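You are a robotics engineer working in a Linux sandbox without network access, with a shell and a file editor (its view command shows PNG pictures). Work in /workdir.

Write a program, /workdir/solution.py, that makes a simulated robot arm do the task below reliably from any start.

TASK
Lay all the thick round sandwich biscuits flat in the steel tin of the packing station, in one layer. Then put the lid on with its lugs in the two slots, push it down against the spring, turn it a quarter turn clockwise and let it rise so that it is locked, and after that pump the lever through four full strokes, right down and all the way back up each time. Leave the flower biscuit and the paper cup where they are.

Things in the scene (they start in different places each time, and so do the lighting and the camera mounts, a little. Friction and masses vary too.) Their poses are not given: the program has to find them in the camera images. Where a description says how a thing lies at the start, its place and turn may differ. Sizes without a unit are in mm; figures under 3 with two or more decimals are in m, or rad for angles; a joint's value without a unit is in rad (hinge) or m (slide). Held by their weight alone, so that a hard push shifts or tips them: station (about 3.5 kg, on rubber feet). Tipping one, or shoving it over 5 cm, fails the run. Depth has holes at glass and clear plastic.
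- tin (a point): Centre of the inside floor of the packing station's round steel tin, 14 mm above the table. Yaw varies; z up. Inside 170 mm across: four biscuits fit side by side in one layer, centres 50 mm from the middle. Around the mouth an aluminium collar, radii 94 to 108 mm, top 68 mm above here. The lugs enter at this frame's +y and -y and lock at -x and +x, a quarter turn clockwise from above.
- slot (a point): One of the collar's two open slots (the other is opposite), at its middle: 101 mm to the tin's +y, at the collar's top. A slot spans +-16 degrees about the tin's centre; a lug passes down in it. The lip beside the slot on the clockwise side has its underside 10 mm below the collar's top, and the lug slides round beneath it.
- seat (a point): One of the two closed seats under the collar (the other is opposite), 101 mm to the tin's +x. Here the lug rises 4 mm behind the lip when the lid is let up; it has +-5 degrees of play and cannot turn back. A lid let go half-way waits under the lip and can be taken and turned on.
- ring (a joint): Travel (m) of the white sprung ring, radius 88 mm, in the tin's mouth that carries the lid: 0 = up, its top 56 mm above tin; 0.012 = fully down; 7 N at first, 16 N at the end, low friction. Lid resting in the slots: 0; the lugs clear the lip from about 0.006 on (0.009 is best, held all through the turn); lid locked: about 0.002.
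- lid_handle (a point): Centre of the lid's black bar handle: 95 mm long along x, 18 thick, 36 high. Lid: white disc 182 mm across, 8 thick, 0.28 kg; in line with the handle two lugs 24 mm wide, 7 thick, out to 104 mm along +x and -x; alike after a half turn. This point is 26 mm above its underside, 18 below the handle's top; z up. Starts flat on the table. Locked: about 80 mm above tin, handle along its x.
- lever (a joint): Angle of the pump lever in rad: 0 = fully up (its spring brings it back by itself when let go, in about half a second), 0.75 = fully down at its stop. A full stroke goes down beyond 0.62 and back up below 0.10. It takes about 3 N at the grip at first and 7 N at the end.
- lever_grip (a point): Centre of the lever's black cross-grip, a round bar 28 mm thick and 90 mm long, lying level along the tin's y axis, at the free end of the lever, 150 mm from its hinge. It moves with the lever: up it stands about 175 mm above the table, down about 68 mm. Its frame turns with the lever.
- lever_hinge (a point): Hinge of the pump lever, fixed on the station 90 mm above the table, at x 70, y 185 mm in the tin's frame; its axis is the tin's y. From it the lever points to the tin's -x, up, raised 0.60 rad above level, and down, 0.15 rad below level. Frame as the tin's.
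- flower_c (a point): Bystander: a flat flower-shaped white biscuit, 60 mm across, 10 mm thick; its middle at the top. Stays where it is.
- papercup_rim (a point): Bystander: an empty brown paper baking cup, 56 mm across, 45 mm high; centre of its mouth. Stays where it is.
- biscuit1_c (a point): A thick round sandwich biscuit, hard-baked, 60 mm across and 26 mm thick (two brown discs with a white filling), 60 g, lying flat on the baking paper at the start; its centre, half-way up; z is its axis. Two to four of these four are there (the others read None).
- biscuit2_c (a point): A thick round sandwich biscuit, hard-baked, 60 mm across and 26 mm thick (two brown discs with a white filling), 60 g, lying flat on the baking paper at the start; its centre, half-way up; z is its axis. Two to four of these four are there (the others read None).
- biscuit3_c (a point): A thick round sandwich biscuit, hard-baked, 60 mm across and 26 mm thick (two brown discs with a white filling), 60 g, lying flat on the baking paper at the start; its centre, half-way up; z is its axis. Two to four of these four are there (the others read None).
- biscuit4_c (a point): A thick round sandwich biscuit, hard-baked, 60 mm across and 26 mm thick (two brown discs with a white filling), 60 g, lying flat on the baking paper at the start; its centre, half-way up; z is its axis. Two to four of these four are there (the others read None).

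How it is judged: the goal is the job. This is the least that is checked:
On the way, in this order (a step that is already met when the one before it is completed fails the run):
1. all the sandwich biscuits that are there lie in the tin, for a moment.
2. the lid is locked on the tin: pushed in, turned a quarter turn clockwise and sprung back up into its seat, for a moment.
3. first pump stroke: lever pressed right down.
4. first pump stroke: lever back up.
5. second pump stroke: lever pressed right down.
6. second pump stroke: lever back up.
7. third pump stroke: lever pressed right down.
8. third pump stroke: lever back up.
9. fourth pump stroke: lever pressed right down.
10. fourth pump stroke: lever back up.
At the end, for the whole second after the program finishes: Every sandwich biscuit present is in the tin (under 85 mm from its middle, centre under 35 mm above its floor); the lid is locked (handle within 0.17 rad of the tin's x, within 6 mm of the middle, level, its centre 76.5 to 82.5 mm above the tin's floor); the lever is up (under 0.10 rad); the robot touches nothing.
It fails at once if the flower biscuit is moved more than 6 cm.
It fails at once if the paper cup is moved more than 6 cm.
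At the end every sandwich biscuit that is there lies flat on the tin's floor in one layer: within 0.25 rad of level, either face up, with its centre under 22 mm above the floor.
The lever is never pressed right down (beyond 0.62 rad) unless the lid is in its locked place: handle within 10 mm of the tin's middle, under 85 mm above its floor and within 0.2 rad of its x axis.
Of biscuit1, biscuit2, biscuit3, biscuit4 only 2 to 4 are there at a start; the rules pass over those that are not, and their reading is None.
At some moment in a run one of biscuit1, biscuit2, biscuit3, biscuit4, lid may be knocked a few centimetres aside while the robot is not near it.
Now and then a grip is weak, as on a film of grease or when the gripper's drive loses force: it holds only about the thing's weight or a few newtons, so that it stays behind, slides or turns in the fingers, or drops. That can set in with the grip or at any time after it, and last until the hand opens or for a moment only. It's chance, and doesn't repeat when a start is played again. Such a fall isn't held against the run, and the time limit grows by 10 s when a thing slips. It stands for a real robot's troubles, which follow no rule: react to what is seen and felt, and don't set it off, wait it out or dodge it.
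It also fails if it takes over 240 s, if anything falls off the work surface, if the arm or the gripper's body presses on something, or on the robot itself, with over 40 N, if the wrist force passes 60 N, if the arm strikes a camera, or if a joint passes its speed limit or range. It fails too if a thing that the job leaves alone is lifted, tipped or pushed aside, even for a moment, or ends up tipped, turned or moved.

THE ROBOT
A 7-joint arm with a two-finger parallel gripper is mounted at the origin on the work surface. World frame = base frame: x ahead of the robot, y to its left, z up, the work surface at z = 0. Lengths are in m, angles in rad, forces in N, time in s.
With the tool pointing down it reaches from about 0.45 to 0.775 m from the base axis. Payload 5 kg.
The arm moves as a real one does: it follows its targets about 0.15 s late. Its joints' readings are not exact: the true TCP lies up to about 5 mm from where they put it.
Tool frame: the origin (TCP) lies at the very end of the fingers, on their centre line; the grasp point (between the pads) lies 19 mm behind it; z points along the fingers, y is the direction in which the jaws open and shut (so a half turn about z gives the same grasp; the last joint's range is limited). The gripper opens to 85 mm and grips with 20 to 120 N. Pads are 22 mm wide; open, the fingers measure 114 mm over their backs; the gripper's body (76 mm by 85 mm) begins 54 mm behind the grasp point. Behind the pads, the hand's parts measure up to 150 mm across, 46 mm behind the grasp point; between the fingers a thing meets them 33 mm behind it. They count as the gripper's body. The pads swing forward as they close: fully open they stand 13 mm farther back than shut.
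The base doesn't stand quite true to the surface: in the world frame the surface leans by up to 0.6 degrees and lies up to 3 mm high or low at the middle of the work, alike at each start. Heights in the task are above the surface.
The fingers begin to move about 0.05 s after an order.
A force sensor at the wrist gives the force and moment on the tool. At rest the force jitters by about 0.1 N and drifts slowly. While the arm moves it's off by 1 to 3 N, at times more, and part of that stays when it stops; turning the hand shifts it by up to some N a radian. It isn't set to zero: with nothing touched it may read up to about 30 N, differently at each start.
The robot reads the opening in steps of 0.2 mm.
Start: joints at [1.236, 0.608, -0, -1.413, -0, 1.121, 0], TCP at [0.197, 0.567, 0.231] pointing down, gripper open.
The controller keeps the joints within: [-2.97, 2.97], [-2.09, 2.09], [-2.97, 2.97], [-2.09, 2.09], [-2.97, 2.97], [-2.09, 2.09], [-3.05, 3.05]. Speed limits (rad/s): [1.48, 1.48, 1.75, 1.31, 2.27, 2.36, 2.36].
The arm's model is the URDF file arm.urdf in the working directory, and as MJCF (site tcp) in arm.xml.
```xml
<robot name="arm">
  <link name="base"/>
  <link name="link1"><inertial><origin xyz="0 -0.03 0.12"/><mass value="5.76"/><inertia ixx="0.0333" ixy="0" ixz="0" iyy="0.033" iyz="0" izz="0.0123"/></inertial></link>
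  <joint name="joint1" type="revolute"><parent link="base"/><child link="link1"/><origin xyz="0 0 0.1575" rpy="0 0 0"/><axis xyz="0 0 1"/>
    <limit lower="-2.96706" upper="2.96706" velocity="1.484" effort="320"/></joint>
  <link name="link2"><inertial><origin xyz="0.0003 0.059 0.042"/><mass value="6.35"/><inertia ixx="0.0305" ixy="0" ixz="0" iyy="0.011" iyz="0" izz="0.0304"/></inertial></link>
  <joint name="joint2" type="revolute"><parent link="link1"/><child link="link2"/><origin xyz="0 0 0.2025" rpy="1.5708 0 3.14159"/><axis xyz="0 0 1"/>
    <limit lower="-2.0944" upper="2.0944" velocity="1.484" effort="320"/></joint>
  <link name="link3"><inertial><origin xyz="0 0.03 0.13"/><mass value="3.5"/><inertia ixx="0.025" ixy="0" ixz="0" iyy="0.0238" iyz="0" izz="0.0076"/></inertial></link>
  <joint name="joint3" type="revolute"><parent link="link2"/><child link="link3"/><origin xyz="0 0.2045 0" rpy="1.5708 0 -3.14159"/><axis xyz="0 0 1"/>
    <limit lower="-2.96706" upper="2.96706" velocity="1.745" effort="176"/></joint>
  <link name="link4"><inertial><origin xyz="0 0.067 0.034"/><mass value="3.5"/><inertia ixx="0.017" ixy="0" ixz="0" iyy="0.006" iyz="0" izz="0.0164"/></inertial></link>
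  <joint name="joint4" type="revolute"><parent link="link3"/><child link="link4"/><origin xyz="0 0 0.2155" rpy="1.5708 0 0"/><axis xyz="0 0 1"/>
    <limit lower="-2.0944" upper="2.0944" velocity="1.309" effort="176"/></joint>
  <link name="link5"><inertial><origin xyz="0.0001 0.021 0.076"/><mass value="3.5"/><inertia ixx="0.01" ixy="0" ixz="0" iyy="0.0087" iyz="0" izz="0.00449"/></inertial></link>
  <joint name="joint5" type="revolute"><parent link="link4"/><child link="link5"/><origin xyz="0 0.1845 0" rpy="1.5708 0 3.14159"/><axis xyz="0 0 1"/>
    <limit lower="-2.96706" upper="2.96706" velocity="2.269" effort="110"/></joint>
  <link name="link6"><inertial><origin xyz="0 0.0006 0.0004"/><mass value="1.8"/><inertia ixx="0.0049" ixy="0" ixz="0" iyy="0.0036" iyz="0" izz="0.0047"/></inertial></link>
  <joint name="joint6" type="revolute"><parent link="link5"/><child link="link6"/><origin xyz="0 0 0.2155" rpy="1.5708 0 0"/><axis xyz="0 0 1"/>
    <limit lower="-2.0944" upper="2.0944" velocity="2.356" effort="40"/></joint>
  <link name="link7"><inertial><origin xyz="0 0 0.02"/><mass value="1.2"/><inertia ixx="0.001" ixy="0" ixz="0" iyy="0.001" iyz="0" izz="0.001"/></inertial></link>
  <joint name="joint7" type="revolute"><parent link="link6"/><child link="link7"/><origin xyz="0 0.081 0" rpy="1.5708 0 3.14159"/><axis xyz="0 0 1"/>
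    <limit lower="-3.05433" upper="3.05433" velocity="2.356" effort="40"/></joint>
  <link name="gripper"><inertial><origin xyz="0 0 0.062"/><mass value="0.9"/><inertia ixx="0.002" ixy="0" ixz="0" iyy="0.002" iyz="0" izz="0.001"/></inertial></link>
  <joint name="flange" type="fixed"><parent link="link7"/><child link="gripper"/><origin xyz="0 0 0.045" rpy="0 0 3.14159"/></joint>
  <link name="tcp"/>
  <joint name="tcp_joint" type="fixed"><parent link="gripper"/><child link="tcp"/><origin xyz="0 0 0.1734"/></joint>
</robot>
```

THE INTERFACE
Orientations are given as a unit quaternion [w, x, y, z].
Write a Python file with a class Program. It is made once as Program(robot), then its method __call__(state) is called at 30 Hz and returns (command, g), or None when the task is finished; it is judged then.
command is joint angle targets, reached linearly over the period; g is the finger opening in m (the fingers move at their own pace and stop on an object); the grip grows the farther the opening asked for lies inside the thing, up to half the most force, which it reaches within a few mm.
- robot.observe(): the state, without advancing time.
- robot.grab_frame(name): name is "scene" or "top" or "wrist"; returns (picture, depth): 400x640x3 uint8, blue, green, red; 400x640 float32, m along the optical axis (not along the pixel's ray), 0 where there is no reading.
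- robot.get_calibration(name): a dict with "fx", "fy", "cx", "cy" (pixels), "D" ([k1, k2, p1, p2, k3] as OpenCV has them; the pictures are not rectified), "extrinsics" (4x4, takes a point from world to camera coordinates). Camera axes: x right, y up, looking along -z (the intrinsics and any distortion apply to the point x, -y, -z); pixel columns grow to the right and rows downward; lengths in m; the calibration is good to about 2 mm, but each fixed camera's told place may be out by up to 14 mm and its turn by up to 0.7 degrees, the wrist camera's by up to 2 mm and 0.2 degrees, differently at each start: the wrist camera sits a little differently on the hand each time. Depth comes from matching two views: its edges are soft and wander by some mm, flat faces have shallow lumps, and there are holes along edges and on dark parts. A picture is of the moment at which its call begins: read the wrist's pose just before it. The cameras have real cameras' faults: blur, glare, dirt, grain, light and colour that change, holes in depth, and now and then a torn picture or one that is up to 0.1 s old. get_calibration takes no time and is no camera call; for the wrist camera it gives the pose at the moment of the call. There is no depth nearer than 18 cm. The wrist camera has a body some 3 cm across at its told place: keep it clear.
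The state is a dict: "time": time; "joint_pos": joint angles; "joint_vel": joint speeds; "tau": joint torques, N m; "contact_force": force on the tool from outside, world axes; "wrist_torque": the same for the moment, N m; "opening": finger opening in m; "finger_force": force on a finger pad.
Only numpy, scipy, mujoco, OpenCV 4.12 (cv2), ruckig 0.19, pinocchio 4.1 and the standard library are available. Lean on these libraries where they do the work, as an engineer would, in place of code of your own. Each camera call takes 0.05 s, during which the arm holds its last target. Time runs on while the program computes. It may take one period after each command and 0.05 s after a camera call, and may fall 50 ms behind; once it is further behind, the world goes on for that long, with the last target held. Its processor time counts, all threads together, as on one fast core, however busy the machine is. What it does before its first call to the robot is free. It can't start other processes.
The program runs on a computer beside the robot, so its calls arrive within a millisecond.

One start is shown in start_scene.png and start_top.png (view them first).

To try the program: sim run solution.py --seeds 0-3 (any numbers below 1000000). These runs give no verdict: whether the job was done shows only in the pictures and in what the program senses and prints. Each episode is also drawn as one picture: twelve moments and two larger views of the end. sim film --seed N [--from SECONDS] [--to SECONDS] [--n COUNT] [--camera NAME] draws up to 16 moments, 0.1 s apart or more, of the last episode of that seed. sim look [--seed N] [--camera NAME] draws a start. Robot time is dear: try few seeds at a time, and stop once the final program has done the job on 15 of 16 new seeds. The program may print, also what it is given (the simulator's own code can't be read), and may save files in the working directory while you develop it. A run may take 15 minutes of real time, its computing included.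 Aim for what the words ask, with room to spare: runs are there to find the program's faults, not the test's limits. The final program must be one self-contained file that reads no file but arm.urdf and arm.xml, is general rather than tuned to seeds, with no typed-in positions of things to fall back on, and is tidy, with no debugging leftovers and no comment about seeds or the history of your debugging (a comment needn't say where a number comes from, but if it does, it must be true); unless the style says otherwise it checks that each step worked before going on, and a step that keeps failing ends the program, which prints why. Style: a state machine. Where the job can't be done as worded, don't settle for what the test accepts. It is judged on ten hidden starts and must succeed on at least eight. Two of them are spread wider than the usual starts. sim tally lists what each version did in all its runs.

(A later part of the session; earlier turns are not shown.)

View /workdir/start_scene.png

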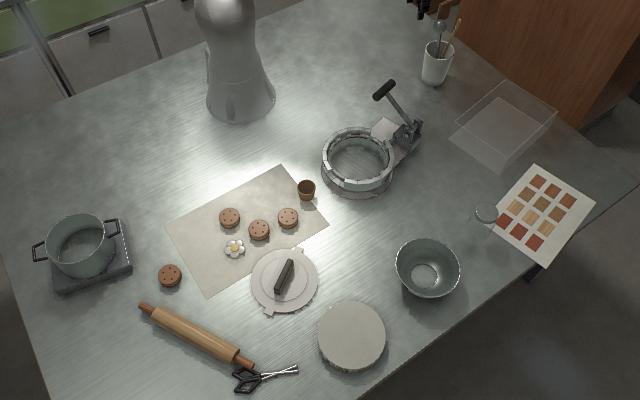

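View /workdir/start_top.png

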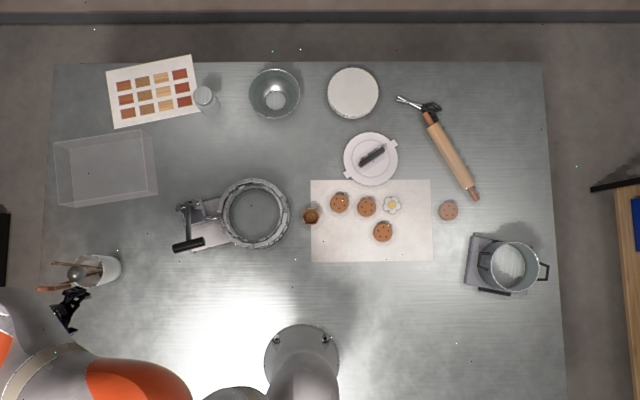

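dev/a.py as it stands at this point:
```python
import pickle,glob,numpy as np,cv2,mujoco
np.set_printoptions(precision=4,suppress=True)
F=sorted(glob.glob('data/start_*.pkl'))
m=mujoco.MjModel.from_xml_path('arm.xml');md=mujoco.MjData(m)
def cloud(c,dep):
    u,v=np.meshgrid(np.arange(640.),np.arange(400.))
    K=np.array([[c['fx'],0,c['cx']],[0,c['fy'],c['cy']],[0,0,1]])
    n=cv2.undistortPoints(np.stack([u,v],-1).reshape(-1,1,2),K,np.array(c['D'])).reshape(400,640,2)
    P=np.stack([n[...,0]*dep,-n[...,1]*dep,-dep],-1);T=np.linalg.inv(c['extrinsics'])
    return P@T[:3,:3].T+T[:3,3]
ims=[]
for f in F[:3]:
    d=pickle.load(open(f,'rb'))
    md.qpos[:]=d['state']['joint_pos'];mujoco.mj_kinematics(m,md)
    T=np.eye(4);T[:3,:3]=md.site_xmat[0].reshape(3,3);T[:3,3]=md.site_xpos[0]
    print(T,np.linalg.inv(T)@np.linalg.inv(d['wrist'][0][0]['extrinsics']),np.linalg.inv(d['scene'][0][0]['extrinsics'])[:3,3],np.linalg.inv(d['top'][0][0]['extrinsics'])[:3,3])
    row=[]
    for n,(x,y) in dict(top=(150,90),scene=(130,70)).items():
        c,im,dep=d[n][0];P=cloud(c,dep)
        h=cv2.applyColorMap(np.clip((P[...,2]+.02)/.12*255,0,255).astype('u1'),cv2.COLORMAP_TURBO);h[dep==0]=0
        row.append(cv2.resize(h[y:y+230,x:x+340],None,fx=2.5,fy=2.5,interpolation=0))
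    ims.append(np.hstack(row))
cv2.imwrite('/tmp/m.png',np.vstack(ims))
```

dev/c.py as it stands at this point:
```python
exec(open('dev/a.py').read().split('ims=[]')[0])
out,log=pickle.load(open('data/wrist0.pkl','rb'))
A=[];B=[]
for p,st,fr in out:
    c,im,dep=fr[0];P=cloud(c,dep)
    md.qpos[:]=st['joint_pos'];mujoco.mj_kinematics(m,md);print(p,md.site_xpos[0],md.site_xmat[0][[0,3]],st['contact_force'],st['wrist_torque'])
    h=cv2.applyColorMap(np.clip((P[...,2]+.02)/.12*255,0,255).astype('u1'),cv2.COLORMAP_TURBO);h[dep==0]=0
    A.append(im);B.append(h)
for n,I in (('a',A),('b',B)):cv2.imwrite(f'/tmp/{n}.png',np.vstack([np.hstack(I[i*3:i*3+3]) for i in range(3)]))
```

```bash
cd /workdir; cat > solution.py <<'E'
"""Pack the sandwich biscuits in the tin, lock the lid and pump the lever four times.

A fixed camera gives a rough overview; the wrist camera measures each thing just before it
is touched and checks the outcome afterwards.  Program is a state machine: each state is a
generator that yields arm commands and returns the next state.  Units are m, rad, N and s.
"""
from collections import Counter, deque
from dataclasses import dataclass

import cv2
import mujoco
import numpy as np
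import ruckig
from scipy import ndimage
from scipy.optimize import least_squares
from scipy.spatial import cKDTree
from scipy.spatial.transform import Rotation

PERIOD = 1 / 30
TIME_LIMIT = 240.0
MAX_SETBACKS = 5

# Arm and hand
JOINT_LIMIT = np.array([2.96, 2.08, 2.96, 2.08, 2.96, 2.08, 3.04])
JOINT_SPEED = 0.7 * np.array([1.48, 1.48, 1.75, 1.31, 2.27, 2.36, 2.36])
SHOULDER_Z, WRIST_TO_TCP = 0.36, 0.2994
WRIST_NEAR, WRIST_FAR = 0.424, 0.80     # usable distances from shoulder to wrist
YAW_RANGE = 2.85                        # of the hand, about the arm's direction
WORK_RANGE = (0.28, 0.84)               # distances from the base at which things are sought
FULL_OPEN = 0.085
TRAVEL_Z, PARK_Z = 0.225, 0.33          # the empty hand passes over the raised lever

# Things; heights are above the table
BISCUIT_R, BISCUIT_H = 0.030, 0.026
TIN_FLOOR, RING_TOP, COLLAR_TOP = 0.014, 0.070, 0.082
TIN_R, COLLAR_R, COLLAR_HALF_WIDTH = 0.085, 0.101, 0.007
SLOT_HALF_ANGLE = np.radians(16)
RING_TRAVEL, RING_TURNING, RING_LOCKED = 0.012, 0.009, 0.002
LID_R, LID_H, HANDLE_H, HANDLE_WIDTH = 0.091, 0.008, 0.036, 0.018
HINGE = np.array([0.070, 0.185, 0.090])
LEVER_LENGTH, LEVER_RAISED, LEVER_STOP = 0.150, 0.60, 0.75
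LEVER_GRIP_R, LEVER_GRIP_HALF_LENGTH = 0.014, 0.045
STROKES = 4

# Handling
SPOT_R = 0.0475         # biscuit centres in the tin, from its middle
BISCUIT_BITE = 0.015    # how far the fingertips reach below a biscuit's top
HANDLE_BITE = 0.029     # the same for the lid's handle
CARRY_GAP = 0.035       # under a carried thing as it passes over the collar


class Setback(Exception):
    """A step did not work; the machine goes on from the state `resume`."""

    def __init__(self, reason, resume=None):
        super().__init__(reason)
        self.resume = resume


# --------------------------------------------------------------------------- geometry

def wrap(angle, period=2 * np.pi):
    return (angle + period / 2) % period - period / 2


def heading(angle):
    return np.array([np.cos(angle), np.sin(angle), 0.0])


def bearing(vector):
    return np.arctan2(vector[1], vector[0])


def flat_distance(a, b):
    a, b = np.asarray(a), np.asarray(b)
    return np.hypot(a[..., 0] - b[..., 0], a[..., 1] - b[..., 1])


def lean_of(up):
    """The level rotation vector (x, y) that turns the z axis into `up`."""
    sine = np.hypot(up[0], up[1])
    return np.array([-up[1], up[0]]) * (np.arctan2(sine, up[2]) / max(sine, 1e-9))


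def frame(lean, yaw):
    turn = Rotation.from_rotvec([lean[0], lean[1], 0.0]) * Rotation.from_rotvec([0, 0, yaw])
    return turn.as_matrix()


def angle_between(a, b):
    return np.arccos(np.clip(a @ b, -1, 1))


def fit_plane(points, tolerances):
    """Coefficients of z = a x + b y + c, refitted to the points within each tolerance."""
    design = np.c_[points[:, :2], np.ones(len(points))].astype(float)
    inside = np.ones(len(points), bool)
    for tolerance in tolerances:
        plane = np.linalg.lstsq(design[inside], points[inside, 2], rcond=None)[0]
        inside = np.abs(design @ plane - points[:, 2]) < tolerance
    return plane, inside.mean()


def plane_z(plane, points):
    return plane[0] * points[..., 0] + plane[1] * points[..., 1] + plane[2]


def plane_normal(plane):
    normal = np.array([-plane[0], -plane[1], 1.0])
    return normal / np.linalg.norm(normal)


def long_axis(points):
    """Bearing of the direction in which the points spread most."""
    return bearing(np.linalg.eigh(np.cov(points[:, :2].T))[1][:, 1])


@dataclass
class Biscuit:
    centre: np.ndarray
    axis: np.ndarray
    standing: bool = False

    @property
    def tilt(self):
        return np.arccos(abs(self.axis[2]))

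    @property
    def half_height(self):
        return BISCUIT_R * np.sin(self.tilt) + BISCUIT_H / 2 * np.cos(self.tilt)


@dataclass
class Lid:
    top: np.ndarray     # middle of the handle's top
    up: np.ndarray
    yaw: float


@dataclass
class Station:
    origin: np.ndarray  # on the table, under the middle of the tin
    up: np.ndarray
    yaw: float

    def at(self, x, y, z):
        return self.origin + frame(lean_of(self.up), self.yaw) @ (x, y, z)

    def local(self, points):
        return (points - self.origin) @ frame(lean_of(self.up), self.yaw)

    def lever_grip(self, angle):
        rise = LEVER_RAISED - angle
        return self.at(*(HINGE + LEVER_LENGTH * np.array([-np.cos(rise), 0, np.sin(rise)])))

    def lever_angle(self, grip):
        """The lever's angle when the middle of its grip is at the height of `grip`."""
        sine = (self.local(grip)[2] - HINGE[2]) / LEVER_LENGTH
        return LEVER_RAISED - np.arcsin(np.clip(sine, -1, 1))

    def lever_points(self):
        """Points along the middle of the raised lever's rod and grip."""
        grip = self.lever_grip(0.0)
        half = LEVER_GRIP_HALF_LENGTH * heading(self.yaw + np.pi / 2)
        return np.r_[np.linspace(self.at(*HINGE), grip, 12),
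                     np.linspace(grip - half, grip + half, 12)]


# --------------------------------------------------------------------------- perception

def middle_of_three(a, b, c):
    return np.maximum(np.minimum(a, b), np.minimum(np.maximum(a, b), c))


def capture(robot, camera, step):
    """World points and their colours, sampled every `step` pixels from three frames."""
    cal = robot.get_calibration(camera)
    pictures, depths = zip(*(robot.grab_frame(camera) for _ in range(3)))
    picture, depth = middle_of_three(*pictures), middle_of_three(*depths)
    matrix = np.array([[cal["fx"], 0, cal["cx"]], [0, cal["fy"], cal["cy"]], [0, 0, 1]])
    rows, cols = np.mgrid[0:depth.shape[0] - 0.5:step, 0:depth.shape[1] - 0.5:step]
    pixel = (rows + 0.49).astype(int), (cols + 0.49).astype(int)
    seen = depth[pixel] > 0
    rays = cv2.undistortPoints(np.c_[cols[seen], rows[seen]][:, None], matrix,
                               np.asarray(cal["D"], float))[:, 0]
    local = np.c_[rays[:, 0], -rays[:, 1], -np.ones(len(rays))] * depth[pixel][seen][:, None]
    to_world = np.linalg.inv(cal["extrinsics"])
    return local @ to_world[:3, :3].T + to_world[:3, 3], picture[pixel][seen].astype(float)


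class HeightMap:
    """A square grid over the table, holding the highest point seen in each cell."""

    def __init__(self, points, colours, centre, half_size, cell, noise):
        self.cell, self.noise = cell, noise
        size = int(2 * half_size / cell)
        corner = np.asarray(centre[:2]) - half_size
        index = np.floor((points[:, :2] - corner) / cell).astype(int)
        keep = ((index >= 0) & (index < size)).all(1) & (points[:, 2] > -0.05)
        points, colours, index = points[keep], colours[keep], index[keep]
        low = points[points[:, 2] < 0.03][::15]
        if len(low) < 200:
            raise Setback("the camera does not see the table")
        self.table, _ = fit_plane(low, (0.015, 0.008, 0.005, 0.004, noise, noise))

        order = np.argsort(points[:, 2])
        highest = np.full((size, size), -1)
        highest[index[order, 0], index[order, 1]] = order
        gap, nearest = ndimage.distance_transform_edt(highest < 0, return_indices=True)
        highest = highest[tuple(nearest)]
        self.known = gap <= 1
        self.xyz = np.dstack([corner + (np.indices((size, size)).transpose(1, 2, 0) + 0.5) * cell,
                              points[highest, 2]])
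        self.height = self.xyz[..., 2] - plane_z(self.table, self.xyz)
        blue, green, red = colours[highest].transpose(2, 0, 1)
        self.brightness = (blue + green + red) / 3
        warmth = (red - blue) / (red + blue + 20)
        self.warmth = warmth - np.median(warmth[self.known])

    def within(self, centre, outer, inner=0.0):
        distance = flat_distance(self.xyz, centre)
        return self.known & (distance >= inner) & (distance < outer)

    def share(self, mask, outer, inner=0.0):
        """For each cell, the share of the ring around it that lies in `mask`."""
        reach = int(outer / self.cell)
        distance = np.hypot(*np.mgrid[-reach:reach + 1, -reach:reach + 1]) * self.cell
        kernel = ((distance >= inner) & (distance <= outer)).astype(np.float32)
        return cv2.filter2D(mask.astype(np.float32), -1, kernel / kernel.sum(),
                            borderType=cv2.BORDER_CONSTANT)

    def peaks(self, score, threshold, spacing):
        """Cells with the highest scores, best first, at least `spacing` apart."""
        score = score.copy()
        while score.max() > threshold:
            peak = np.unravel_index(score.argmax(), score.shape)
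            yield peak
            score[flat_distance(self.xyz, self.xyz[peak]) < spacing] = threshold

    def blobs(self, mask, least_area):
        count, labels, stats, _ = cv2.connectedComponentsWithStats(mask.astype(np.uint8))
        return [labels == i for i in range(1, count)
                if stats[i, cv2.CC_STAT_AREA] * self.cell ** 2 >= least_area]

    def extent(self, blob):
        """Width and length of the smallest rectangle around a blob."""
        return sorted(cv2.minAreaRect(self.xyz[blob][:, :2].astype(np.float32))[1])

    def in_range(self):
        distance = flat_distance(self.xyz, (0, 0))
        return (distance > WORK_RANGE[0]) & (distance < WORK_RANGE[1])

    def on_table(self, point):
        return np.array([point[0], point[1], plane_z(self.table, point)])


def spot_station(view):
    """Rough pose of the station: a raised ring with the lever beside it."""
    raised = (view.height > 0.05) & (view.height < 0.11)
    score = view.share(raised, 0.106, 0.088) - view.share(raised, 0.07) \
        - view.share(raised, 0.14, 0.122)
    tall = cKDTree(view.xyz[view.known & (view.height > 0.07)])
    best, least_miss = None, 0.025
    for peak in view.peaks(score * view.in_range(), 0.35, 0.1):
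        for yaw in np.radians(np.arange(-180, 180, 2)):
            station = Station(view.on_table(view.xyz[peak]), plane_normal(view.table), yaw)
            miss = np.minimum(tall.query(station.lever_points())[0], 0.05).mean()
            if miss < least_miss:
                best, least_miss = station, miss
    return best


def measure_station(view, guess):
    """The station's pose from the collar's top and its two slots, or None."""
    level = view.known & (np.abs(view.height - COLLAR_TOP) < 0.0028)
    centre = guess.at(0, 0, COLLAR_TOP)[:2]
    for band in (0.03, 0.013, 0.010):
        top = view.xyz[level & view.within(centre, COLLAR_R + band, COLLAR_R - band)]
        if len(top) * view.cell ** 2 < 0.003:
            return None
        centre = least_squares(lambda c: flat_distance(top, c) - COLLAR_R, centre,
                               loss="soft_l1", f_scale=COLLAR_HALF_WIDTH).x
    track = view.within(centre, COLLAR_R + 0.004, COLLAR_R - 0.004)
    angles = bearing((view.xyz[track][:, :2] - centre).T)
    vote = np.where(view.height[track] < COLLAR_TOP - 0.004, 1, -1)
    yaws = guess.yaw + np.radians(np.arange(-20, 20, 0.2))
    in_slot = np.abs(wrap(angles - yaws[:, None] - np.pi / 2, np.pi)) < SLOT_HALF_ANGLE
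    match = ndimage.gaussian_filter1d((in_slot * vote).sum(1) / in_slot.sum(1), 5)
    if match.max() < 0.5:
        return None
    middle = view.on_table(centre)
    middle[2] += np.median(top[:, 2] - plane_z(view.table, top))
    return Station(middle - COLLAR_TOP * guess.up, guess.up, yaws[match.argmax()])


def spot_biscuits(view):
    """Places that may hold a biscuit: small, raised, brown patches."""
    brown = (view.warmth > 0.06) & (view.height > 0.014) & (view.height < 0.13)
    small = np.zeros_like(brown)
    for blob in view.blobs(brown, 0.0006):
        if view.extent(blob)[1] < 0.22:
            small |= blob
    score = view.share(small, BISCUIT_R) * view.in_range()
    return [view.xyz[peak] for peak in view.peaks(score, 0.35, 0.052)]


def fit_biscuit_face(view, start, radius):
    """The biscuit whose upper face is the flat patch around `start`, or None."""
    plane, _ = fit_plane(view.xyz[view.within(start, radius)], (0.002, 0.002))
    axis = plane_normal(plane)
    near = view.within(start, 0.07)
    points, warmth = view.xyz[near], view.warmth[near]
    on_face = np.abs(points[:, 2] - plane_z(plane, points)) * axis[2] < 0.003
    centre = start
    for _ in range(12):
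        distance = np.linalg.norm(points - centre, axis=1)
        face = on_face & (distance < BISCUIT_R + 0.002)
        if not face.any():
            return None
        centre = points[face].mean(0)
    cells_per_face = np.pi * BISCUIT_R ** 2 * axis[2] / view.cell ** 2
    beyond = on_face & (distance > 0.034) & (distance < 0.040)
    if face.sum() < 0.68 * cells_per_face or beyond.sum() > 0.22 * cells_per_face \
            or np.median(warmth[face]) < 0.06:
        return None
    return Biscuit(centre - BISCUIT_H / 2 * axis, axis)


def find_biscuits(view):
    """Biscuits in a wrist view, whether flat, leaning or standing on their rims."""
    smooth = cv2.GaussianBlur(view.height, (0, 0), 1.0)
    slope = np.hypot(*np.gradient(smooth, view.cell))
    brown = view.known & (view.share(view.warmth > 0.05, 0.006) > 0.5)
    faces = brown & (view.height > 0.015) & (slope < 1.5)
    room = ndimage.distance_transform_edt(faces) * view.cell
    biscuits = []
    for peak in view.peaks(room, 0.012, 0.025):
        biscuit = fit_biscuit_face(view, view.xyz[peak], 0.7 * room[peak])
        if biscuit and all(np.linalg.norm(biscuit.centre - b.centre) > 0.02 for b in biscuits):
            biscuits.append(biscuit)

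    rest = view.known & (view.share(view.warmth > 0.08, 0.009) > 0.4) & (view.height > 0.05)
    for biscuit in biscuits:
        rest &= np.linalg.norm(view.xyz - biscuit.centre, axis=2) > BISCUIT_R + 0.008
    for blob in view.blobs(rest, 0.0005):
        crest = np.percentile(view.height[blob], 95)
        cap = blob & (view.height > crest - 0.015)
        width, length = view.extent(cap)
        if 0.055 < crest < 0.085 and 0.012 < width < 0.04 and 0.038 < length < 0.066:
            centre = view.on_table(view.xyz[cap].mean(0)) + (0, 0, crest - BISCUIT_R)
            biscuits.append(Biscuit(centre, heading(long_axis(view.xyz[cap]) + np.pi / 2), True))
    return biscuits


def find_lid(view):
    """The lid: a dark bar standing on a brighter flat disc, which may lean.  Or None."""
    width = 2 * int(0.02 / view.cell) + 1
    kernel = cv2.getStructuringElement(cv2.MORPH_ELLIPSE, (width, width))
    ridges = cv2.morphologyEx(view.height.astype(np.float32), cv2.MORPH_TOPHAT, kernel)
    best, best_contrast = None, 1.25
    for blob in view.blobs(view.known & (ridges > 0.017) & view.in_range(), 0.0008):
        if not 0.06 < view.extent(blob)[1] < 0.125:
            continue
        middle = view.xyz[blob].mean(0)
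        around = view.within(middle, 0.080, 0.060)
        if around.sum() * view.cell ** 2 < 0.003:
            continue
        plane, flat_share = fit_plane(view.xyz[around], (0.02, 0.01, 0.006, 2 * view.noise))
        up = plane_normal(plane)
        rise = (view.xyz[..., 2] - plane_z(plane, view.xyz)) * up[2]
        crest = np.percentile(rise[blob], 75)
        contrast = np.median(view.brightness[around]) / (np.median(view.brightness[blob]) + 10)
        if flat_share > 0.6 and abs(crest - HANDLE_H) < 0.004 + 2 * view.noise \
                and contrast > best_contrast:
            top = view.xyz[blob & (rise > crest - 2 * view.noise)]
            centre = top.mean(0)
            centre += up * (crest - (centre[2] - plane_z(plane, centre)) * up[2])
            yaw = long_axis((top - centre) @ frame(lean_of(up), 0.0))
            best, best_contrast = Lid(centre, up, yaw), contrast
    return best


def measure_lever(view, station):
    """The lever's angle from the height of its grip, or None if the grip is not seen."""
    points = station.local(view.xyz[view.known])
    along = np.abs(points[:, 1] - HINGE[1])
    arm = np.hypot(points[:, 0] - HINGE[0], points[:, 2] - HINGE[2])
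    grip = points[(along < LEVER_GRIP_HALF_LENGTH - 0.005) & (points[:, 0] < 0)
                  & (np.abs(arm - LEVER_LENGTH) < 0.02) & (points[:, 2] > 0.05)]
    if len(grip) * view.cell ** 2 < 0.0004:
        return None
    return station.lever_angle(station.at(0, 0, np.percentile(grip[:, 2], 85) - LEVER_GRIP_R))


# --------------------------------------------------------------------------- planning

def make_pose(position, yaw, up):
    """A tool pose: TCP, bearing of the tool's x axis, and the lean of its axis."""
    return np.r_[position, yaw, lean_of(up)]


def tool_rotation(pose):
    """The tool's axes.  Where the arm cannot reach upright, the tool leans just enough."""
    axes = frame(pose[4:], pose[3])
    wrist = pose[:3] + WRIST_TO_TCP * axes[:, 2]
    radius, rise = np.hypot(*wrist[:2]), wrist[2] - SHOULDER_Z
    near, far = np.sqrt(np.maximum(np.square([WRIST_NEAR, WRIST_FAR]) - rise ** 2, 0))
    soft = 0.004
    shift = soft * (np.logaddexp(0, (near - radius) / soft)
                    - np.logaddexp(0, (radius - far) / soft))
    tilt = np.arcsin(np.clip(shift / WRIST_TO_TCP, -0.7, 0.7))
    relief = Rotation.from_rotvec(tilt * heading(bearing(wrist) + np.pi / 2)).as_matrix()
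    return relief @ axes @ np.diag([1, -1, -1])


def reachable_yaws(position, yaw, turn=0.0):
    """The equivalents of a grasp's yaw that the last joint allows, also after `turn`."""
    yaws = yaw + np.pi * np.arange(-3, 4)
    ends = np.abs(np.c_[yaws, yaws + turn] - bearing(position))
    return yaws[ends.max(1) < YAW_RANGE]


def tip_setback(opening):
    """How far the fingertips stand behind the TCP at an opening."""
    return 0.013 * (opening / FULL_OPEN) ** 2.6


def hand_clearance(pose, opening, obstacles):
    """Least sideways gap between the obstacle points and the hand coming down to a pose."""
    x, y, z = ((obstacles - pose[:3]) @ tool_rotation(pose)).T
    above_tips = -z - tip_setback(opening)
    jaw = opening / 2
    parts = (   # lower end, middle (x, y), half size (x, y)
        (-0.005, (0, jaw + 0.007), (0.011, 0.0075)),    # finger
        (0.034, (0, jaw + 0.012), (0.013, 0.012)),      # link above it
        (0.044, (0, jaw + 0.016), (0.013, 0.0165)),     # knuckle
        (0.068, (0, 0), (0.040, 0.072)),                # body
        (0.100, (0.076, 0), (0.030, 0.045)),            # camera
    )
    least = 0.05
    for lower_end, middle, half in parts:
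        level = above_tips > lower_end
        if level.any():
            dx = np.abs(x[level] - middle[0]) - half[0]
            dy = np.abs(np.abs(y[level]) - middle[1]) - half[1]
            gap = np.hypot(np.maximum(dx, 0), np.maximum(dy, 0)) + np.minimum(np.maximum(dx, dy), 0)
            least = min(least, gap.min())
    return least


def plan_biscuit_grasp(view, biscuit, up, yaw_now, lever, tried):
    """The pose and opening that leave the fingers most room, and that room."""
    near = view.within(biscuit.centre, 0.13) & (view.height > 0.004)
    obstacles = view.xyz[::2, ::2][near[::2, ::2]]
    offset = obstacles - biscuit.centre
    along = offset @ biscuit.axis
    across = np.linalg.norm(offset - along[:, None] * biscuit.axis, axis=1)
    own = (across < BISCUIT_R + 0.006) & (np.abs(along) < BISCUIT_H / 2 + 0.006)
    obstacles = np.r_[obstacles[~own], lever]

    flat = biscuit.tilt < 0.2
    tips = biscuit.centre + up * (BISCUIT_H / 2 - BISCUIT_BITE if flat else -0.005)
    position = tips - up * tip_setback(2 * BISCUIT_R)
    best = None
    for yaw in bearing(position) + np.arange(-YAW_RANGE, YAW_RANGE, 0.1):
        pose = make_pose(position, yaw, up)
        skew = abs(tool_rotation(pose)[:, 1] @ biscuit.axis)
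        repeats = sum(abs(wrap(yaw - old, np.pi)) < 0.25 for old in tried)
        for opening, roomy in ((0.078, 0.003), (0.068, 0.0)):
            room = hand_clearance(pose, opening, obstacles)
            merit = min(room, 0.018) + roomy - 0.03 * skew - 0.001 * abs(yaw - yaw_now) \
                - 0.003 * repeats
            if best is None or merit > best[0]:
                best = merit, pose, opening, room
    return best[1:]


def plan_spot(packed, wanted):
    """A free place in the tin (tin's frame) that leaves room for `wanted` biscuits in all.

    Returns the place and the least gap at the `wanted` best of four evenly spaced places."""
    best = None
    for twist in np.radians(np.arange(-45, 45, 2.5)):
        spots = np.array([SPOT_R * heading(twist + np.pi / 4 + i * np.pi / 2) for i in range(4)])
        gaps = np.full(4, 0.02)
        for other in packed:
            gaps = np.minimum(gaps, flat_distance(spots, other) - 2 * BISCUIT_R)
        order = np.argsort(-gaps, kind="stable")[:wanted]
        misfit = sum(flat_distance(spots, other).min() for other in packed)
        merit = min(gaps[order].min(), 0.004) - 0.1 * misfit - 0.0005 * abs(twist)
        if best is None or merit > best[0]:
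            best = merit, spots[order.min()], gaps[order].min()
    return best[1:]


def bowed_line(start, end, bow):
    """A path from start to end, as a function of 0..1, whose middle is `bow` to the left."""
    side = np.zeros(len(start))
    side[:3] = bow * heading(bearing(end - start) + np.pi / 2)
    return lambda s: start + s * (end - start) + 4 * s * (1 - s) * side


def plan_carry(start, end, radius, keep_off, lever):
    """The bow that keeps a load from passing over other things; and if it nears the lever."""
    others = keep_off[flat_distance(keep_off, start) > 0.045]
    best = None
    for bow in np.linspace(-0.3, 0.3, 13) * flat_distance(start, end):
        track = np.array([bowed_line(start[:3], end[:3], bow)(s) for s in np.linspace(0, 1, 20)])
        cost = abs(bow) + 5 * np.maximum(0.43 - flat_distance(track, (0, 0)), 0).mean() \
            + 5 * np.maximum(flat_distance(track, (0, 0)) - 0.74, 0).mean()
        if len(others):
            gaps = flat_distance(track[:, None], others).min(1) - radius
            cost += 15 * np.maximum(0.035 - gaps, 0).mean()
        near_lever = flat_distance(track[:, None], lever).min() < max(radius + 0.025, 0.095)
        if best is None or cost + 0.1 * near_lever < best[0]:
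            best = cost + 0.1 * near_lever, bow, near_lever
    return best[1:]


def find_free_place(view, near):
    """A clear piece of table within easy reach."""
    taken = (view.share(view.height > 0.015, 0.01) > 0.4) | (view.warmth > 0.15) | ~view.known
    room = ndimage.distance_transform_edt(~ndimage.binary_opening(taken)) * view.cell
    reach = flat_distance(view.xyz, (0, 0))
    merit = np.minimum(room, 0.13) - 0.1 * flat_distance(view.xyz, near)
    merit[(reach < 0.45) | (reach > 0.70)] = -1
    return view.on_table(view.xyz[np.unravel_index(merit.argmax(), merit.shape)])


# --------------------------------------------------------------------------- motion

class Arm:
    """Moves the tool along smooth paths.  The moving methods are generators of commands."""

    def __init__(self):
        self.model = mujoco.MjModel.from_xml_path("arm.xml")
        self.data = mujoco.MjData(self.model)
        self.state = self.joints = self.pose = None
        self.opening = FULL_OPEN
        self.wrenches = deque(maxlen=4)

    def update(self, state):
        self.state = state
        self.wrenches.append(np.r_[state["contact_force"], state["wrist_torque"]])
        if self.pose is None:
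            self.joints = np.array(state["joint_pos"])
            position, axes = self.forward(self.joints)
            self.pose = make_pose(position, bearing(axes[:, 0]), -axes[:, 2])

    def forward(self, joints):
        self.data.qpos[:] = joints
        mujoco.mj_kinematics(self.model, self.data)
        site = self.data.site("tcp")
        return site.xpos.copy(), site.xmat.reshape(3, 3).copy()

    def inverse(self, pose, joints):
        """Joint angles for a pose, by Newton steps from `joints`; joint 3 stays still."""
        goal, joints = tool_rotation(pose), joints.copy()
        jacobian, free = np.zeros((6, 7)), [0, 1, 3, 4, 5, 6]
        for _ in range(30):
            position, axes = self.forward(joints)
            error = np.r_[pose[:3] - position, Rotation.from_matrix(goal @ axes.T).as_rotvec()]
            if np.abs(error).max() < 2e-5 and (np.abs(joints) < JOINT_LIMIT).all():
                return joints
            mujoco.mj_comPos(self.model, self.data)
            mujoco.mj_jacSite(self.model, self.data, jacobian[:3], jacobian[3:],
                              self.model.site("tcp").id)
            joints[free] += np.clip(np.linalg.lstsq(jacobian[:, free], error, rcond=1e-4)[0],
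                                    -0.3, 0.3)
        raise Setback(f"the place {np.round(pose[:3], 3)} is out of reach")

    @property
    def position(self):
        return self.forward(self.state["joint_pos"])[0]

    @property
    def width(self):
        return self.state["opening"]

    def tare(self):
        return np.mean(self.wrenches, axis=0)

    def load(self, tare):
        return self.wrenches[-1] - tare

    def pushed(self, limit):
        """A guard that trips when the force has changed by `limit` from now."""
        tare = self.tare()
        return lambda: np.linalg.norm(self.load(tare)[:3]) > limit

    def wait(self, seconds):
        for _ in range(round(seconds / PERIOD)):
            yield self.joints, self.opening

    def settle(self):
        """Wait for the arm to catch up with its target."""
        for _ in range(20):
            if np.abs(self.state["joint_pos"] - self.joints).max() < 0.0008:
                break
            yield self.joints, self.opening
        yield from self.wait(0.1)

    def jaws(self, opening):
        """Order an opening and wait until the fingers have stopped."""
        self.opening = opening
        widths = deque(maxlen=4)
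        yield from self.wait(0.15)
        for _ in range(45):
            widths.append(self.width)
            if len(widths) == widths.maxlen and np.ptp(widths) < 0.0003:
                break
            yield self.joints, self.opening

    def follow(self, path, speed, guard=None, turn_speed=1.6):
        """Run along path(0..1).  If the guard trips, stop where the tool is and return False."""
        samples = 16
        poses = np.array([path(s) for s in np.linspace(0, 1, samples + 1)])
        joints = [self.joints]
        for pose in poses[1:]:
            joints.append(self.inverse(pose, joints[-1]))
        steps = np.abs(np.diff(poses, axis=0)) * samples
        length, turn = np.linalg.norm(steps[:, :3], axis=1).max(), steps[:, 3:].max()
        swing = (np.abs(np.diff(joints, axis=0)) * samples / JOINT_SPEED).max()

        request = ruckig.InputParameter(1)
        request.current_position, request.target_position = [0.0], [1.0]
        request.max_velocity = [1 / max(length / speed, turn / turn_speed, swing, 0.05)]
        request.max_acceleration = [1 / max(length / 0.9, swing / 2.8, 0.005)]
        request.max_jerk = [8 * request.max_acceleration[0]]
        timing = ruckig.Trajectory(1)
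        ruckig.Ruckig(1).calculate(request, timing)

        sent = deque([(self.pose, self.joints)], maxlen=15)
        ticks = int(np.ceil(timing.duration / PERIOD))
        for tick in range(1, ticks + (8 if guard else 1)):
            self.pose = path(timing.at_time(min(tick * PERIOD, timing.duration))[0][0])
            self.joints = self.inverse(self.pose, self.joints)
            sent.append((self.pose, self.joints))
            yield self.joints, self.opening
            if guard and guard():
                self.pose, self.joints = min(
                    sent, key=lambda old: np.linalg.norm(old[1] - self.state["joint_pos"]))
                yield from self.wait(0.2)
                return False
        return True

    def move(self, goal, speed=0.4, guard=None, bow=0.0, turn_speed=1.6):
        return (yield from self.follow(bowed_line(self.pose, goal, bow), speed, guard, turn_speed))

    def shift(self, offset, speed=0.4, guard=None):
        return (yield from self.move(self.pose + np.r_[offset, 0, 0, 0], speed, guard))

    def rise_to(self, z):
        if z > self.pose[2] + 0.002:
            yield from self.shift((0, 0, z - self.pose[2]), 0.3)


# --------------------------------------------------------------------------- the job

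class Program:
    def __init__(self, robot):
        self.robot = robot
        self.arm = Arm()
        self.commands = self.run()
        self.home = None
        self.up = np.array([0.0, 0.0, 1.0])
        self.camera_error = np.zeros(2)     # of the wrist camera, along and across the hand
        self.overview = self.view = None
        self.station = self.lid = self.biscuit = None
        self.candidates = []                # places that may hold a biscuit
        self.ruled_out = []                 # places found to hold none
        self.packed = []                    # biscuits in the tin
        self.total = 0                      # biscuits known to exist
        self.table_checked = False
        self.tried_yaws = []
        self.hang = 0.0                     # how far the carried thing reaches below the TCP
        self.strokes = 0
        self.setbacks = Counter()

    def __call__(self, state):
        self.arm.update(state)
        return next(self.commands, None)

    def run(self):
        self.home = self.arm.pose.copy()
        state = self.find_station
        while state:
            if self.arm.state["time"] > TIME_LIMIT:
                print(f"Stopped before {state.__name__}: out of time.")
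                return
            try:
                state = yield from state()
            except Setback as setback:
                name = state.__name__
                self.setbacks[name] += 1
                print(f"{self.arm.state['time']:.1f} s, {name}: {setback}")
                if self.setbacks[name] >= MAX_SETBACKS:
                    print(f"Stopped: {name} keeps failing ({setback}).")
                    yield from self.arm.rise_to(TRAVEL_Z)
                    return
                state = setback.resume or state
        print(f"Done: {len(self.packed)} biscuits packed, lid locked, {self.strokes} strokes.")

    # ---- looking

    def survey(self):
        """Map the table with a fixed camera, the arm out of its way."""
        arm = self.arm
        if flat_distance(arm.pose, self.home) > 0.01:
            yield from arm.rise_to(TRAVEL_Z)
            yield from arm.move(np.r_[self.station.origin[:2], PARK_Z, arm.pose[3:]])
            yield from arm.move(np.r_[self.home[:2], PARK_Z, self.home[3:]], 0.6)
        yield from arm.settle()
        blind = sum(self.setbacks[s] for s in ("find_station", "check_table", "locate_lid"))
        points, colours = capture(self.robot, ("top", "scene")[blind % 2], 0.5)
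        self.overview = HeightMap(points, colours, (WORK_RANGE[1] / 2, 0), 0.62, 0.003, 0.005)

    def look(self, target, yaw=None, z=TRAVEL_Z):
        """Map the surroundings of a target with the wrist camera."""
        arm = self.arm
        if yaw is None:
            yaw = bearing(target) + np.clip(arm.pose[3] - bearing(target), -2.5, 2.5)
        yield from arm.rise_to(min(z, TRAVEL_Z))
        if flat_distance(arm.pose, self.home) < 0.01:
            yield from arm.rise_to(PARK_Z)
        arm.opening = FULL_OPEN
        position = np.r_[target[:2], z] - 0.012 * heading(yaw)
        yield from arm.move(make_pose(position, yaw, self.up), 0.5)
        yield from arm.settle()
        return self.wrist_view(target)

    def wrist_view(self, target):
        points, colours = capture(self.robot, "wrist", 1)
        points -= frame((0, 0), self.arm.pose[3])[:, :2] @ self.camera_error
        self.view = HeightMap(points, colours, target, 0.24, 0.0015, 0.002)
        return self.view

    def look_at_tin(self):
        view = yield from self.look(self.station.origin)
        self.station = measure_station(view, self.station) or self.station
        return view

    def in_tin(self, point):
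        return flat_distance(point, self.station.origin) < TIN_R

    def note_candidates(self):
        self.candidates = [
            place for place in spot_biscuits(self.overview) if not self.in_tin(place)
            and all(flat_distance(place, old) > 0.025 for old in self.ruled_out)]

    # ---- shared motions

    def approach(self, pose, opening, slow_stretch, resume):
        """Come down along the tool's axis to a pose, gently for the last stretch."""
        arm = self.arm
        axis = np.r_[-tool_rotation(pose)[:, 2], 0, 0, 0]
        arm.opening = opening
        yield from arm.move(pose + axis * (arm.pose[2] - pose[2]))
        yield from arm.move(pose + axis * slow_stretch, 0.25)
        yield from arm.settle()
        if not (yield from arm.move(pose, 0.04, arm.pushed(7))):
            yield from arm.move(pose + axis * slow_stretch, 0.1)
            raise Setback("the fingers met something on the way down", resume)

    def grip_and_lift(self, width, resume):
        """Close on a thing of a known width and lift it to carrying height."""
        arm = self.arm
        yield from arm.jaws(width - 0.012)
        if abs(arm.width - width) > 0.005:
            found = arm.width
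            yield from arm.jaws(max(found, width) + 0.008)
            raise Setback(f"the jaws closed to {found * 1000:.0f} mm", resume)
        grasp = arm.pose
        if not (yield from arm.shift(0.015 * self.up, 0.05, arm.pushed(14))):
            yield from arm.move(grasp, 0.05)
            yield from arm.jaws(width + 0.008)
            raise Setback("the thing is caught on something", resume)
        yield from arm.rise_to(self.station.at(0, 0, COLLAR_TOP + CARRY_GAP + self.hang)[2])
        if self.dropped():
            raise Setback("it slipped out of the fingers", resume)

    def dropped(self):
        return self.arm.width < self.arm.opening + 0.005

    def carry(self, goal, radius, resume):
        """Bring the held thing to above a pose, passing clear of the other things."""
        arm, view = self.arm, self.overview
        coloured = view.known & (view.share(view.warmth > 0.15, 0.006) > 0.6)
        keep_off = view.xyz[::2, ::2][coloured[::2, ::2]]
        lever = self.station.lever_points()
        bow, near_lever = plan_carry(arm.pose, goal, radius, keep_off, lever[lever[:, 2] > 0.11])
        if near_lever:
            yield from arm.rise_to(TRAVEL_Z + self.hang)
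        above = goal + np.r_[self.up, 0, 0, 0] * (arm.pose[2] - goal[2])
        yield from arm.move(above, 0.3, bow=bow)
        yield from arm.settle()
        if self.dropped():
            raise Setback("it fell on the way", resume)

    def set_down(self, goal, gentle_stretch, opening):
        """Lower the held thing until it arrives or touches something, and let go."""
        arm = self.arm
        pushed = arm.pushed(5)
        clear = goal + np.r_[self.up, 0, 0, 0] * gentle_stretch
        if (yield from arm.move(clear, 0.06, lambda: pushed() or self.dropped())):
            yield from arm.move(goal, 0.025, lambda: pushed() or self.dropped())
        yield from arm.jaws(opening)

    # ---- states: the station

    def find_station(self):
        yield from self.survey()
        self.station = spot_station(self.overview)
        if self.station is None:
            raise Setback("no station in view")
        self.note_candidates()
        return self.calibrate

    def calibrate(self):
        """Two opposite views of the collar give the table's lean and the camera's error."""
        centres, normals = [], []
        yaws = bearing(self.station.origin) + np.array([1, -1]) * np.pi / 2
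        for yaw in yaws:
            view = yield from self.look(self.station.origin, yaw, TRAVEL_Z + 0.01)
            measured = measure_station(view, self.station)
            if measured is None:
                raise Setback("the collar and its slots are not where expected", self.find_station)
            self.station = measured
            centres.append(measured.at(0, 0, COLLAR_TOP))
            normals.append(plane_normal(view.table))
        self.camera_error = ((centres[0] - centres[1]) / 2 @ frame((0, 0), yaws[0]))[:2]
        self.up = np.sum(normals, axis=0) / np.linalg.norm(np.sum(normals, axis=0))
        self.station = Station(np.mean(centres, axis=0) - COLLAR_TOP * self.up, self.up,
                               self.station.yaw)
        return self.check_tin

    # ---- states: the biscuits

    def check_tin(self):
        """See what lies in the tin and decide which biscuit to move next."""
        view = yield from self.look_at_tin()
        station = self.station
        inside = [b for b in find_biscuits(view) if self.in_tin(b.centre)]
        if len(inside) > len(self.packed):
            self.setbacks["pick_biscuit"] = 0
            self.tried_yaws = []
        self.total = max(self.total, len(inside))
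        self.packed = [b for b in inside if b.tilt < 0.12
                       and station.local(b.centre)[2] < TIN_FLOOR + BISCUIT_H / 2 + 0.005]
        askew = [b for b in inside if all(b is not flat for flat in self.packed)]
        if askew:
            self.biscuit = max(askew, key=lambda b: b.centre[2])
            raise Setback("a biscuit is not flat on the tin's floor", self.pick_biscuit)
        if (view.height[view.within(station.origin, TIN_R - 0.012)] > 0.048).mean() > 0.02:
            raise Setback("something that is not recognised stands up in the tin")

        missing = self.total - len(self.packed)
        if missing > 0 and self.packed:
            places = [station.local(b.centre) for b in self.packed]
            if plan_spot(places, 1)[1] < 0.002:
                index = max(range(len(places)),
                            key=lambda i: plan_spot(places[:i] + places[i + 1:], 2)[1])
                self.biscuit = self.packed.pop(index)
                raise Setback("a biscuit in the tin takes the others' room", self.pick_biscuit)
        if self.candidates and len(self.packed) < 4:
            return self.locate_biscuit
        if missing > 0 or not self.table_checked:
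            return self.check_table
        return self.locate_lid

    def check_table(self):
        """Look over the whole table for biscuits that are left."""
        yield from self.survey()
        missing = self.total - len(self.packed)
        if missing > 0:
            self.ruled_out = []
        self.note_candidates()
        self.table_checked = True
        if self.candidates and len(self.packed) < 4:
            if self.setbacks["check_table"] or missing <= 0:
                return self.locate_biscuit
            raise Setback("a biscuit is still on the table", self.locate_biscuit)
        if missing > 0 or len(self.packed) < 2:
            raise Setback("a biscuit is missing", self.check_tin)
        return self.locate_lid

    def locate_biscuit(self):
        place = self.candidates[0]
        view = yield from self.look(place, bearing(place))
        seen = [b for b in find_biscuits(view) if not self.in_tin(b.centre)]
        self.total = max(self.total, len(self.packed) + len(seen))
        self.candidates = self.candidates[1:]
        if all(flat_distance(b.centre, place) > 0.035 for b in seen):
            self.ruled_out.append(place)
        if not seen:
            return self.locate_biscuit if self.candidates else self.check_tin
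        self.biscuit, *others = sorted(seen, key=lambda b: flat_distance(b.centre, place))
        self.candidates = [b.centre for b in others] + [
            old for old in self.candidates
            if all(flat_distance(old, b.centre) > 0.045 for b in seen)]
        places = [self.station.local(b.centre) for b in self.packed]
        if plan_spot(places, 1)[1] < 0.002:
            self.candidates.append(self.biscuit.centre)
            return self.check_tin
        return self.pick_biscuit

    def pick_biscuit(self):
        biscuit = self.biscuit
        self.table_checked = False
        if self.in_tin(biscuit.centre):
            again = self.check_tin
        else:
            again = self.locate_biscuit
            self.candidates.insert(0, biscuit.centre)
        pose, opening, room = plan_biscuit_grasp(self.view, biscuit, self.up, self.arm.pose[3],
                                                 self.station.lever_points(), self.tried_yaws)
        self.tried_yaws.append(pose[3])
        if room < (-0.004 if self.in_tin(biscuit.centre) else 0.001):
            raise Setback("no room for the fingers beside the biscuit", again)
        self.hang = pose[2] - biscuit.centre[2] + biscuit.half_height
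        over_collar = flat_distance(biscuit.centre, self.station.origin) < 0.19
        yield from self.approach(pose, opening, 0.07 if over_collar else 0.025, again)
        yield from self.grip_and_lift(2 * BISCUIT_R, again)
        if not self.in_tin(biscuit.centre):
            self.candidates.pop(0)
        return self.topple_biscuit if biscuit.standing else self.place_biscuit

    def topple_biscuit(self):
        """Set a biscuit that stood on its rim down at a slant, so that it falls flat."""
        place = find_free_place(self.overview, self.station.origin)
        yaw, slant = bearing(place) + np.pi / 2, 0.7
        axis = np.cos(slant) * self.up - np.sin(slant) * heading(yaw)
        goal = make_pose(place + (self.hang + 0.003) * self.up, yaw, axis)
        yield from self.carry(goal, BISCUIT_R, self.check_tin)
        yield from self.set_down(goal, 0.015, FULL_OPEN)
        yield from self.arm.shift(0.06 * axis, 0.15)
        self.candidates.insert(0, place)
        return self.check_tin

    def place_biscuit(self):
        station = self.station
        places = [station.local(b.centre) for b in self.packed]
        spot, _ = plan_spot(places, int(np.clip(self.total - len(places), 1, 4)))
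        position = station.at(spot[0], spot[1], TIN_FLOOR + self.hang + 0.0005)
        poses = [make_pose(position, yaw, self.up)
                 for yaw in reachable_yaws(position, station.yaw + bearing(spot))]
        goal = max(poses, key=lambda pose: hand_clearance(pose, 0.07, station.lever_points())
                   - 0.002 * abs(pose[3] - self.arm.pose[3]))
        yield from self.carry(goal, BISCUIT_R, self.check_tin)
        yield from self.set_down(goal, 0.008, 2 * BISCUIT_R + 0.007)
        yield from self.arm.shift(0.05 * self.up, 0.12)
        return self.check_tin

    # ---- states: the lid

    def locate_lid(self):
        rough = self.lid or find_lid(self.overview)
        self.lid = None
        if rough:
            view = yield from self.look(rough.top, bearing(rough.top))
            self.lid = find_lid(view)
        if self.lid is None:
            yield from self.survey()
            raise Setback("the lid is not where expected")
        if flat_distance(self.lid.top, self.station.origin) < 0.02:
            return self.check_lid
        return self.pick_lid

    def lid_pose(self, bite, up, turn=0.0):
        """The pose with the fingertips `bite` below the handle's top."""
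        yaw = min(reachable_yaws(self.lid.top, self.lid.yaw, turn),
                  key=lambda yaw: abs(yaw - self.arm.pose[3]))
        return make_pose(self.lid.top - bite * up, yaw, up)

    def pick_lid(self):
        up = self.lid.up if angle_between(self.lid.up, self.up) > 0.02 else self.up
        self.hang = LID_H + HANDLE_H - HANDLE_BITE
        yield from self.approach(self.lid_pose(HANDLE_BITE, up), 0.04, HANDLE_BITE + 0.01,
                                 self.locate_lid)
        yield from self.grip_and_lift(HANDLE_WIDTH, self.locate_lid)
        return self.place_lid

    def place_lid(self):
        """Lay the lid on the sprung ring with its lugs in the slots."""
        station = self.station
        position = station.at(0, 0, RING_TOP + self.hang - 0.001)
        yaw = min(reachable_yaws(position, station.yaw + np.pi / 2),
                  key=lambda yaw: abs(yaw - self.arm.pose[3]))
        goal = make_pose(position, yaw, self.up)
        yield from self.carry(goal, LID_R + 0.013, self.locate_lid)
        yield from self.set_down(goal, 0.03, 0.035)
        return self.check_lid

    def check_lid(self):
        """See how the lid lies on the tin: askew, ready to be turned, or locked."""
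        view = yield from self.look_at_tin()
        self.lid = find_lid(view)
        if self.lid is None:
            yield from self.survey()
            raise Setback("the lid is not on the tin", self.locate_lid)
        x, y, z = self.station.local(self.lid.top)
        sunk = RING_TOP + LID_H + HANDLE_H - z
        if np.hypot(x, y) > 0.006 or sunk < -0.004 or angle_between(self.lid.up, self.up) > 0.035:
            raise Setback("the lid is not lying in the collar", self.pick_lid)
        if abs(self.turn_left()) < 0.09 and abs(sunk - RING_LOCKED) < 0.002:
            return self.pump
        if self.setbacks["turn_lid"] == 0 and abs(self.turn_left()) < 1.2:
            raise Setback("the lid has not risen into its seat", self.turn_lid)
        return self.turn_lid

    def turn_left(self):
        """The clockwise turn that would bring the lid's lugs to their seats."""
        return wrap(self.lid.yaw - self.station.yaw - np.pi / 4, np.pi) + np.pi / 4

    def turn_lid(self):
        """Press the lid down with the fingertips, turn it by its handle and let it rise."""
        arm, station = self.arm, self.station
        turn = self.turn_left()
        start = self.lid_pose(HANDLE_BITE, self.up, -turn)
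        loose = HANDLE_WIDTH + 0.012
        yield from self.approach(start, loose, HANDLE_BITE + 0.01, self.check_lid)
        tare = arm.tare()
        if (yield from arm.shift(-0.026 * self.up, 0.01, lambda: arm.load(tare)[2] > 20)):
            raise Setback("the ring's lower stop was not felt", self.check_lid)
        depth = RING_TOP + LID_H - station.local(arm.position)[2]
        if depth < RING_TRAVEL - 0.007:
            raise Setback("the lid jams on its way down", self.check_lid)
        yield from arm.shift((RING_TRAVEL - RING_TURNING) * self.up, 0.02)
        yield from arm.jaws(HANDLE_WIDTH - 0.012)

        def jammed():
            load = arm.load(tare)
            return np.hypot(load[0], load[1]) > 20 or abs(load[5]) > 1.5

        goal = make_pose(station.at(0, 0, station.local(arm.pose[:3])[2]), start[3] - turn, self.up)
        centred = np.r_[goal[:3], arm.pose[3:]]
        turned = (yield from arm.move(centred, 0.01, jammed)) \
            and (yield from arm.move(goal, guard=jammed, turn_speed=0.5))
        if turned:
            yield from arm.shift((RING_TURNING - RING_LOCKED - 0.001) * self.up, 0.015)
            yield from arm.settle()
        yield from arm.jaws(loose)
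        yield from arm.shift(0.04 * self.up, 0.08)
        if not turned:
            raise Setback("the lid jammed while turning", self.check_lid)
        return self.check_lid

    # ---- states: the lever

    def lever_pose(self, angle, gap=0.0):
        """The pose with the shut fingertips on top of the lever's grip, or `gap` above it."""
        tips = self.station.lever_grip(angle) + (LEVER_GRIP_R + gap) * self.up
        yaw = min(reachable_yaws(tips, self.station.yaw), key=lambda y: abs(y - bearing(tips)))
        return make_pose(tips, yaw, self.up)

    def swing_lever(self, start, end, speed, guard=None):
        return (yield from self.arm.follow(
            lambda s: self.lever_pose(start + s * (end - start)), speed, guard))

    def lever_angle_felt(self, position):
        return self.station.lever_angle(position - LEVER_GRIP_R * self.up)

    def pump(self):
        """Check by sight that the lever is up, then make a stroke or finish."""
        arm = self.arm
        arm.opening = 0.0
        yield from arm.rise_to(TRAVEL_Z)
        yield from arm.move(self.lever_pose(0.0, 0.05))
        yield from arm.settle()
        angle = measure_lever(self.wrist_view(self.station.lever_grip(0.0)), self.station)
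        if angle is None or angle > 0.06:
            yield from arm.wait(0.5)
            raise Setback("the lever is not seen fully up")
        return self.stroke if self.strokes < STROKES else None

    def stroke(self):
        """Press the lever down to its stop and let its spring bring it back."""
        arm = self.arm
        above, near_stop = -0.05, LEVER_STOP - 0.06
        yield from arm.move(self.lever_pose(above), 0.2)
        yield from arm.settle()
        tare = arm.tare()

        def blocked():
            return np.linalg.norm(arm.load(tare)[:3]) > 14

        free = (yield from self.swing_lever(above, near_stop, 0.09, blocked)) \
            and (yield from self.swing_lever(near_stop, LEVER_STOP + 0.04, 0.015, blocked))
        reached = self.lever_angle_felt(arm.position)
        yield from self.swing_lever(self.lever_angle_felt(arm.pose[:3]), above, 0.13)
        if free:
            raise Setback("the lever's stop was not felt", self.pump)
        if reached < near_stop - 0.02:
            raise Setback(f"the lever was blocked at {reached:.2f} rad", self.pump)
        self.strokes += 1
        return self.pump
E
cat > dev/t1.py <<'E'
import sys,pickle,glob,time;sys.path.insert(0,'.')
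from solution import *
np.set_printoptions(precision=4,suppress=True)
class R:
    def __init__(s,fr):s.fr=fr;s.i=-1
    def get_calibration(s,n):return s.fr[0][0]
    def grab_frame(s,n):s.i+=1;return s.fr[s.i][1:]
if __name__=='__main__':
  for f in sorted(glob.glob('data/start_*')):
    d=pickle.load(open(f,'rb'))
    for cam in('top','scene'):
        t=time.process_time();v=HeightMap(*capture(R(d[cam]),cam,.5),(.42,0),.62,.003,.005);t1=time.process_time()
        s=spot_station(v);l=find_lid(v);b=spot_biscuits(v)
        print(cam,s and (s.origin,round(s.yaw,2)),l and (l.top,round(l.yaw,2)),[tuple(x[:2].round(2).tolist()) for x in b],round(t1-t,2),round(time.process_time()-t1,2))
  out,log=pickle.load(open('data/wrist0.pkl','rb'))
  for p,st,fr in out:
    t=time.process_time();v=HeightMap(*capture(R(fr),'wrist',1),p,.24,.0015,.002);t1=time.process_time()
    print(p,measure_station(v,Station(np.array([.52,.11,0]),np.array([0,0,1.]),-.2)),find_lid(v),[(b.centre,round(b.tilt,3)) for b in find_biscuits(v)],measure_lever(v,Station(np.array([.513,.119,.004]),plane_normal(v.table),-.28)),t1-t,time.process_time()-t1,sep='\n   ')
E
OMP_NUM_THREADS=1 python dev/t1.py
```

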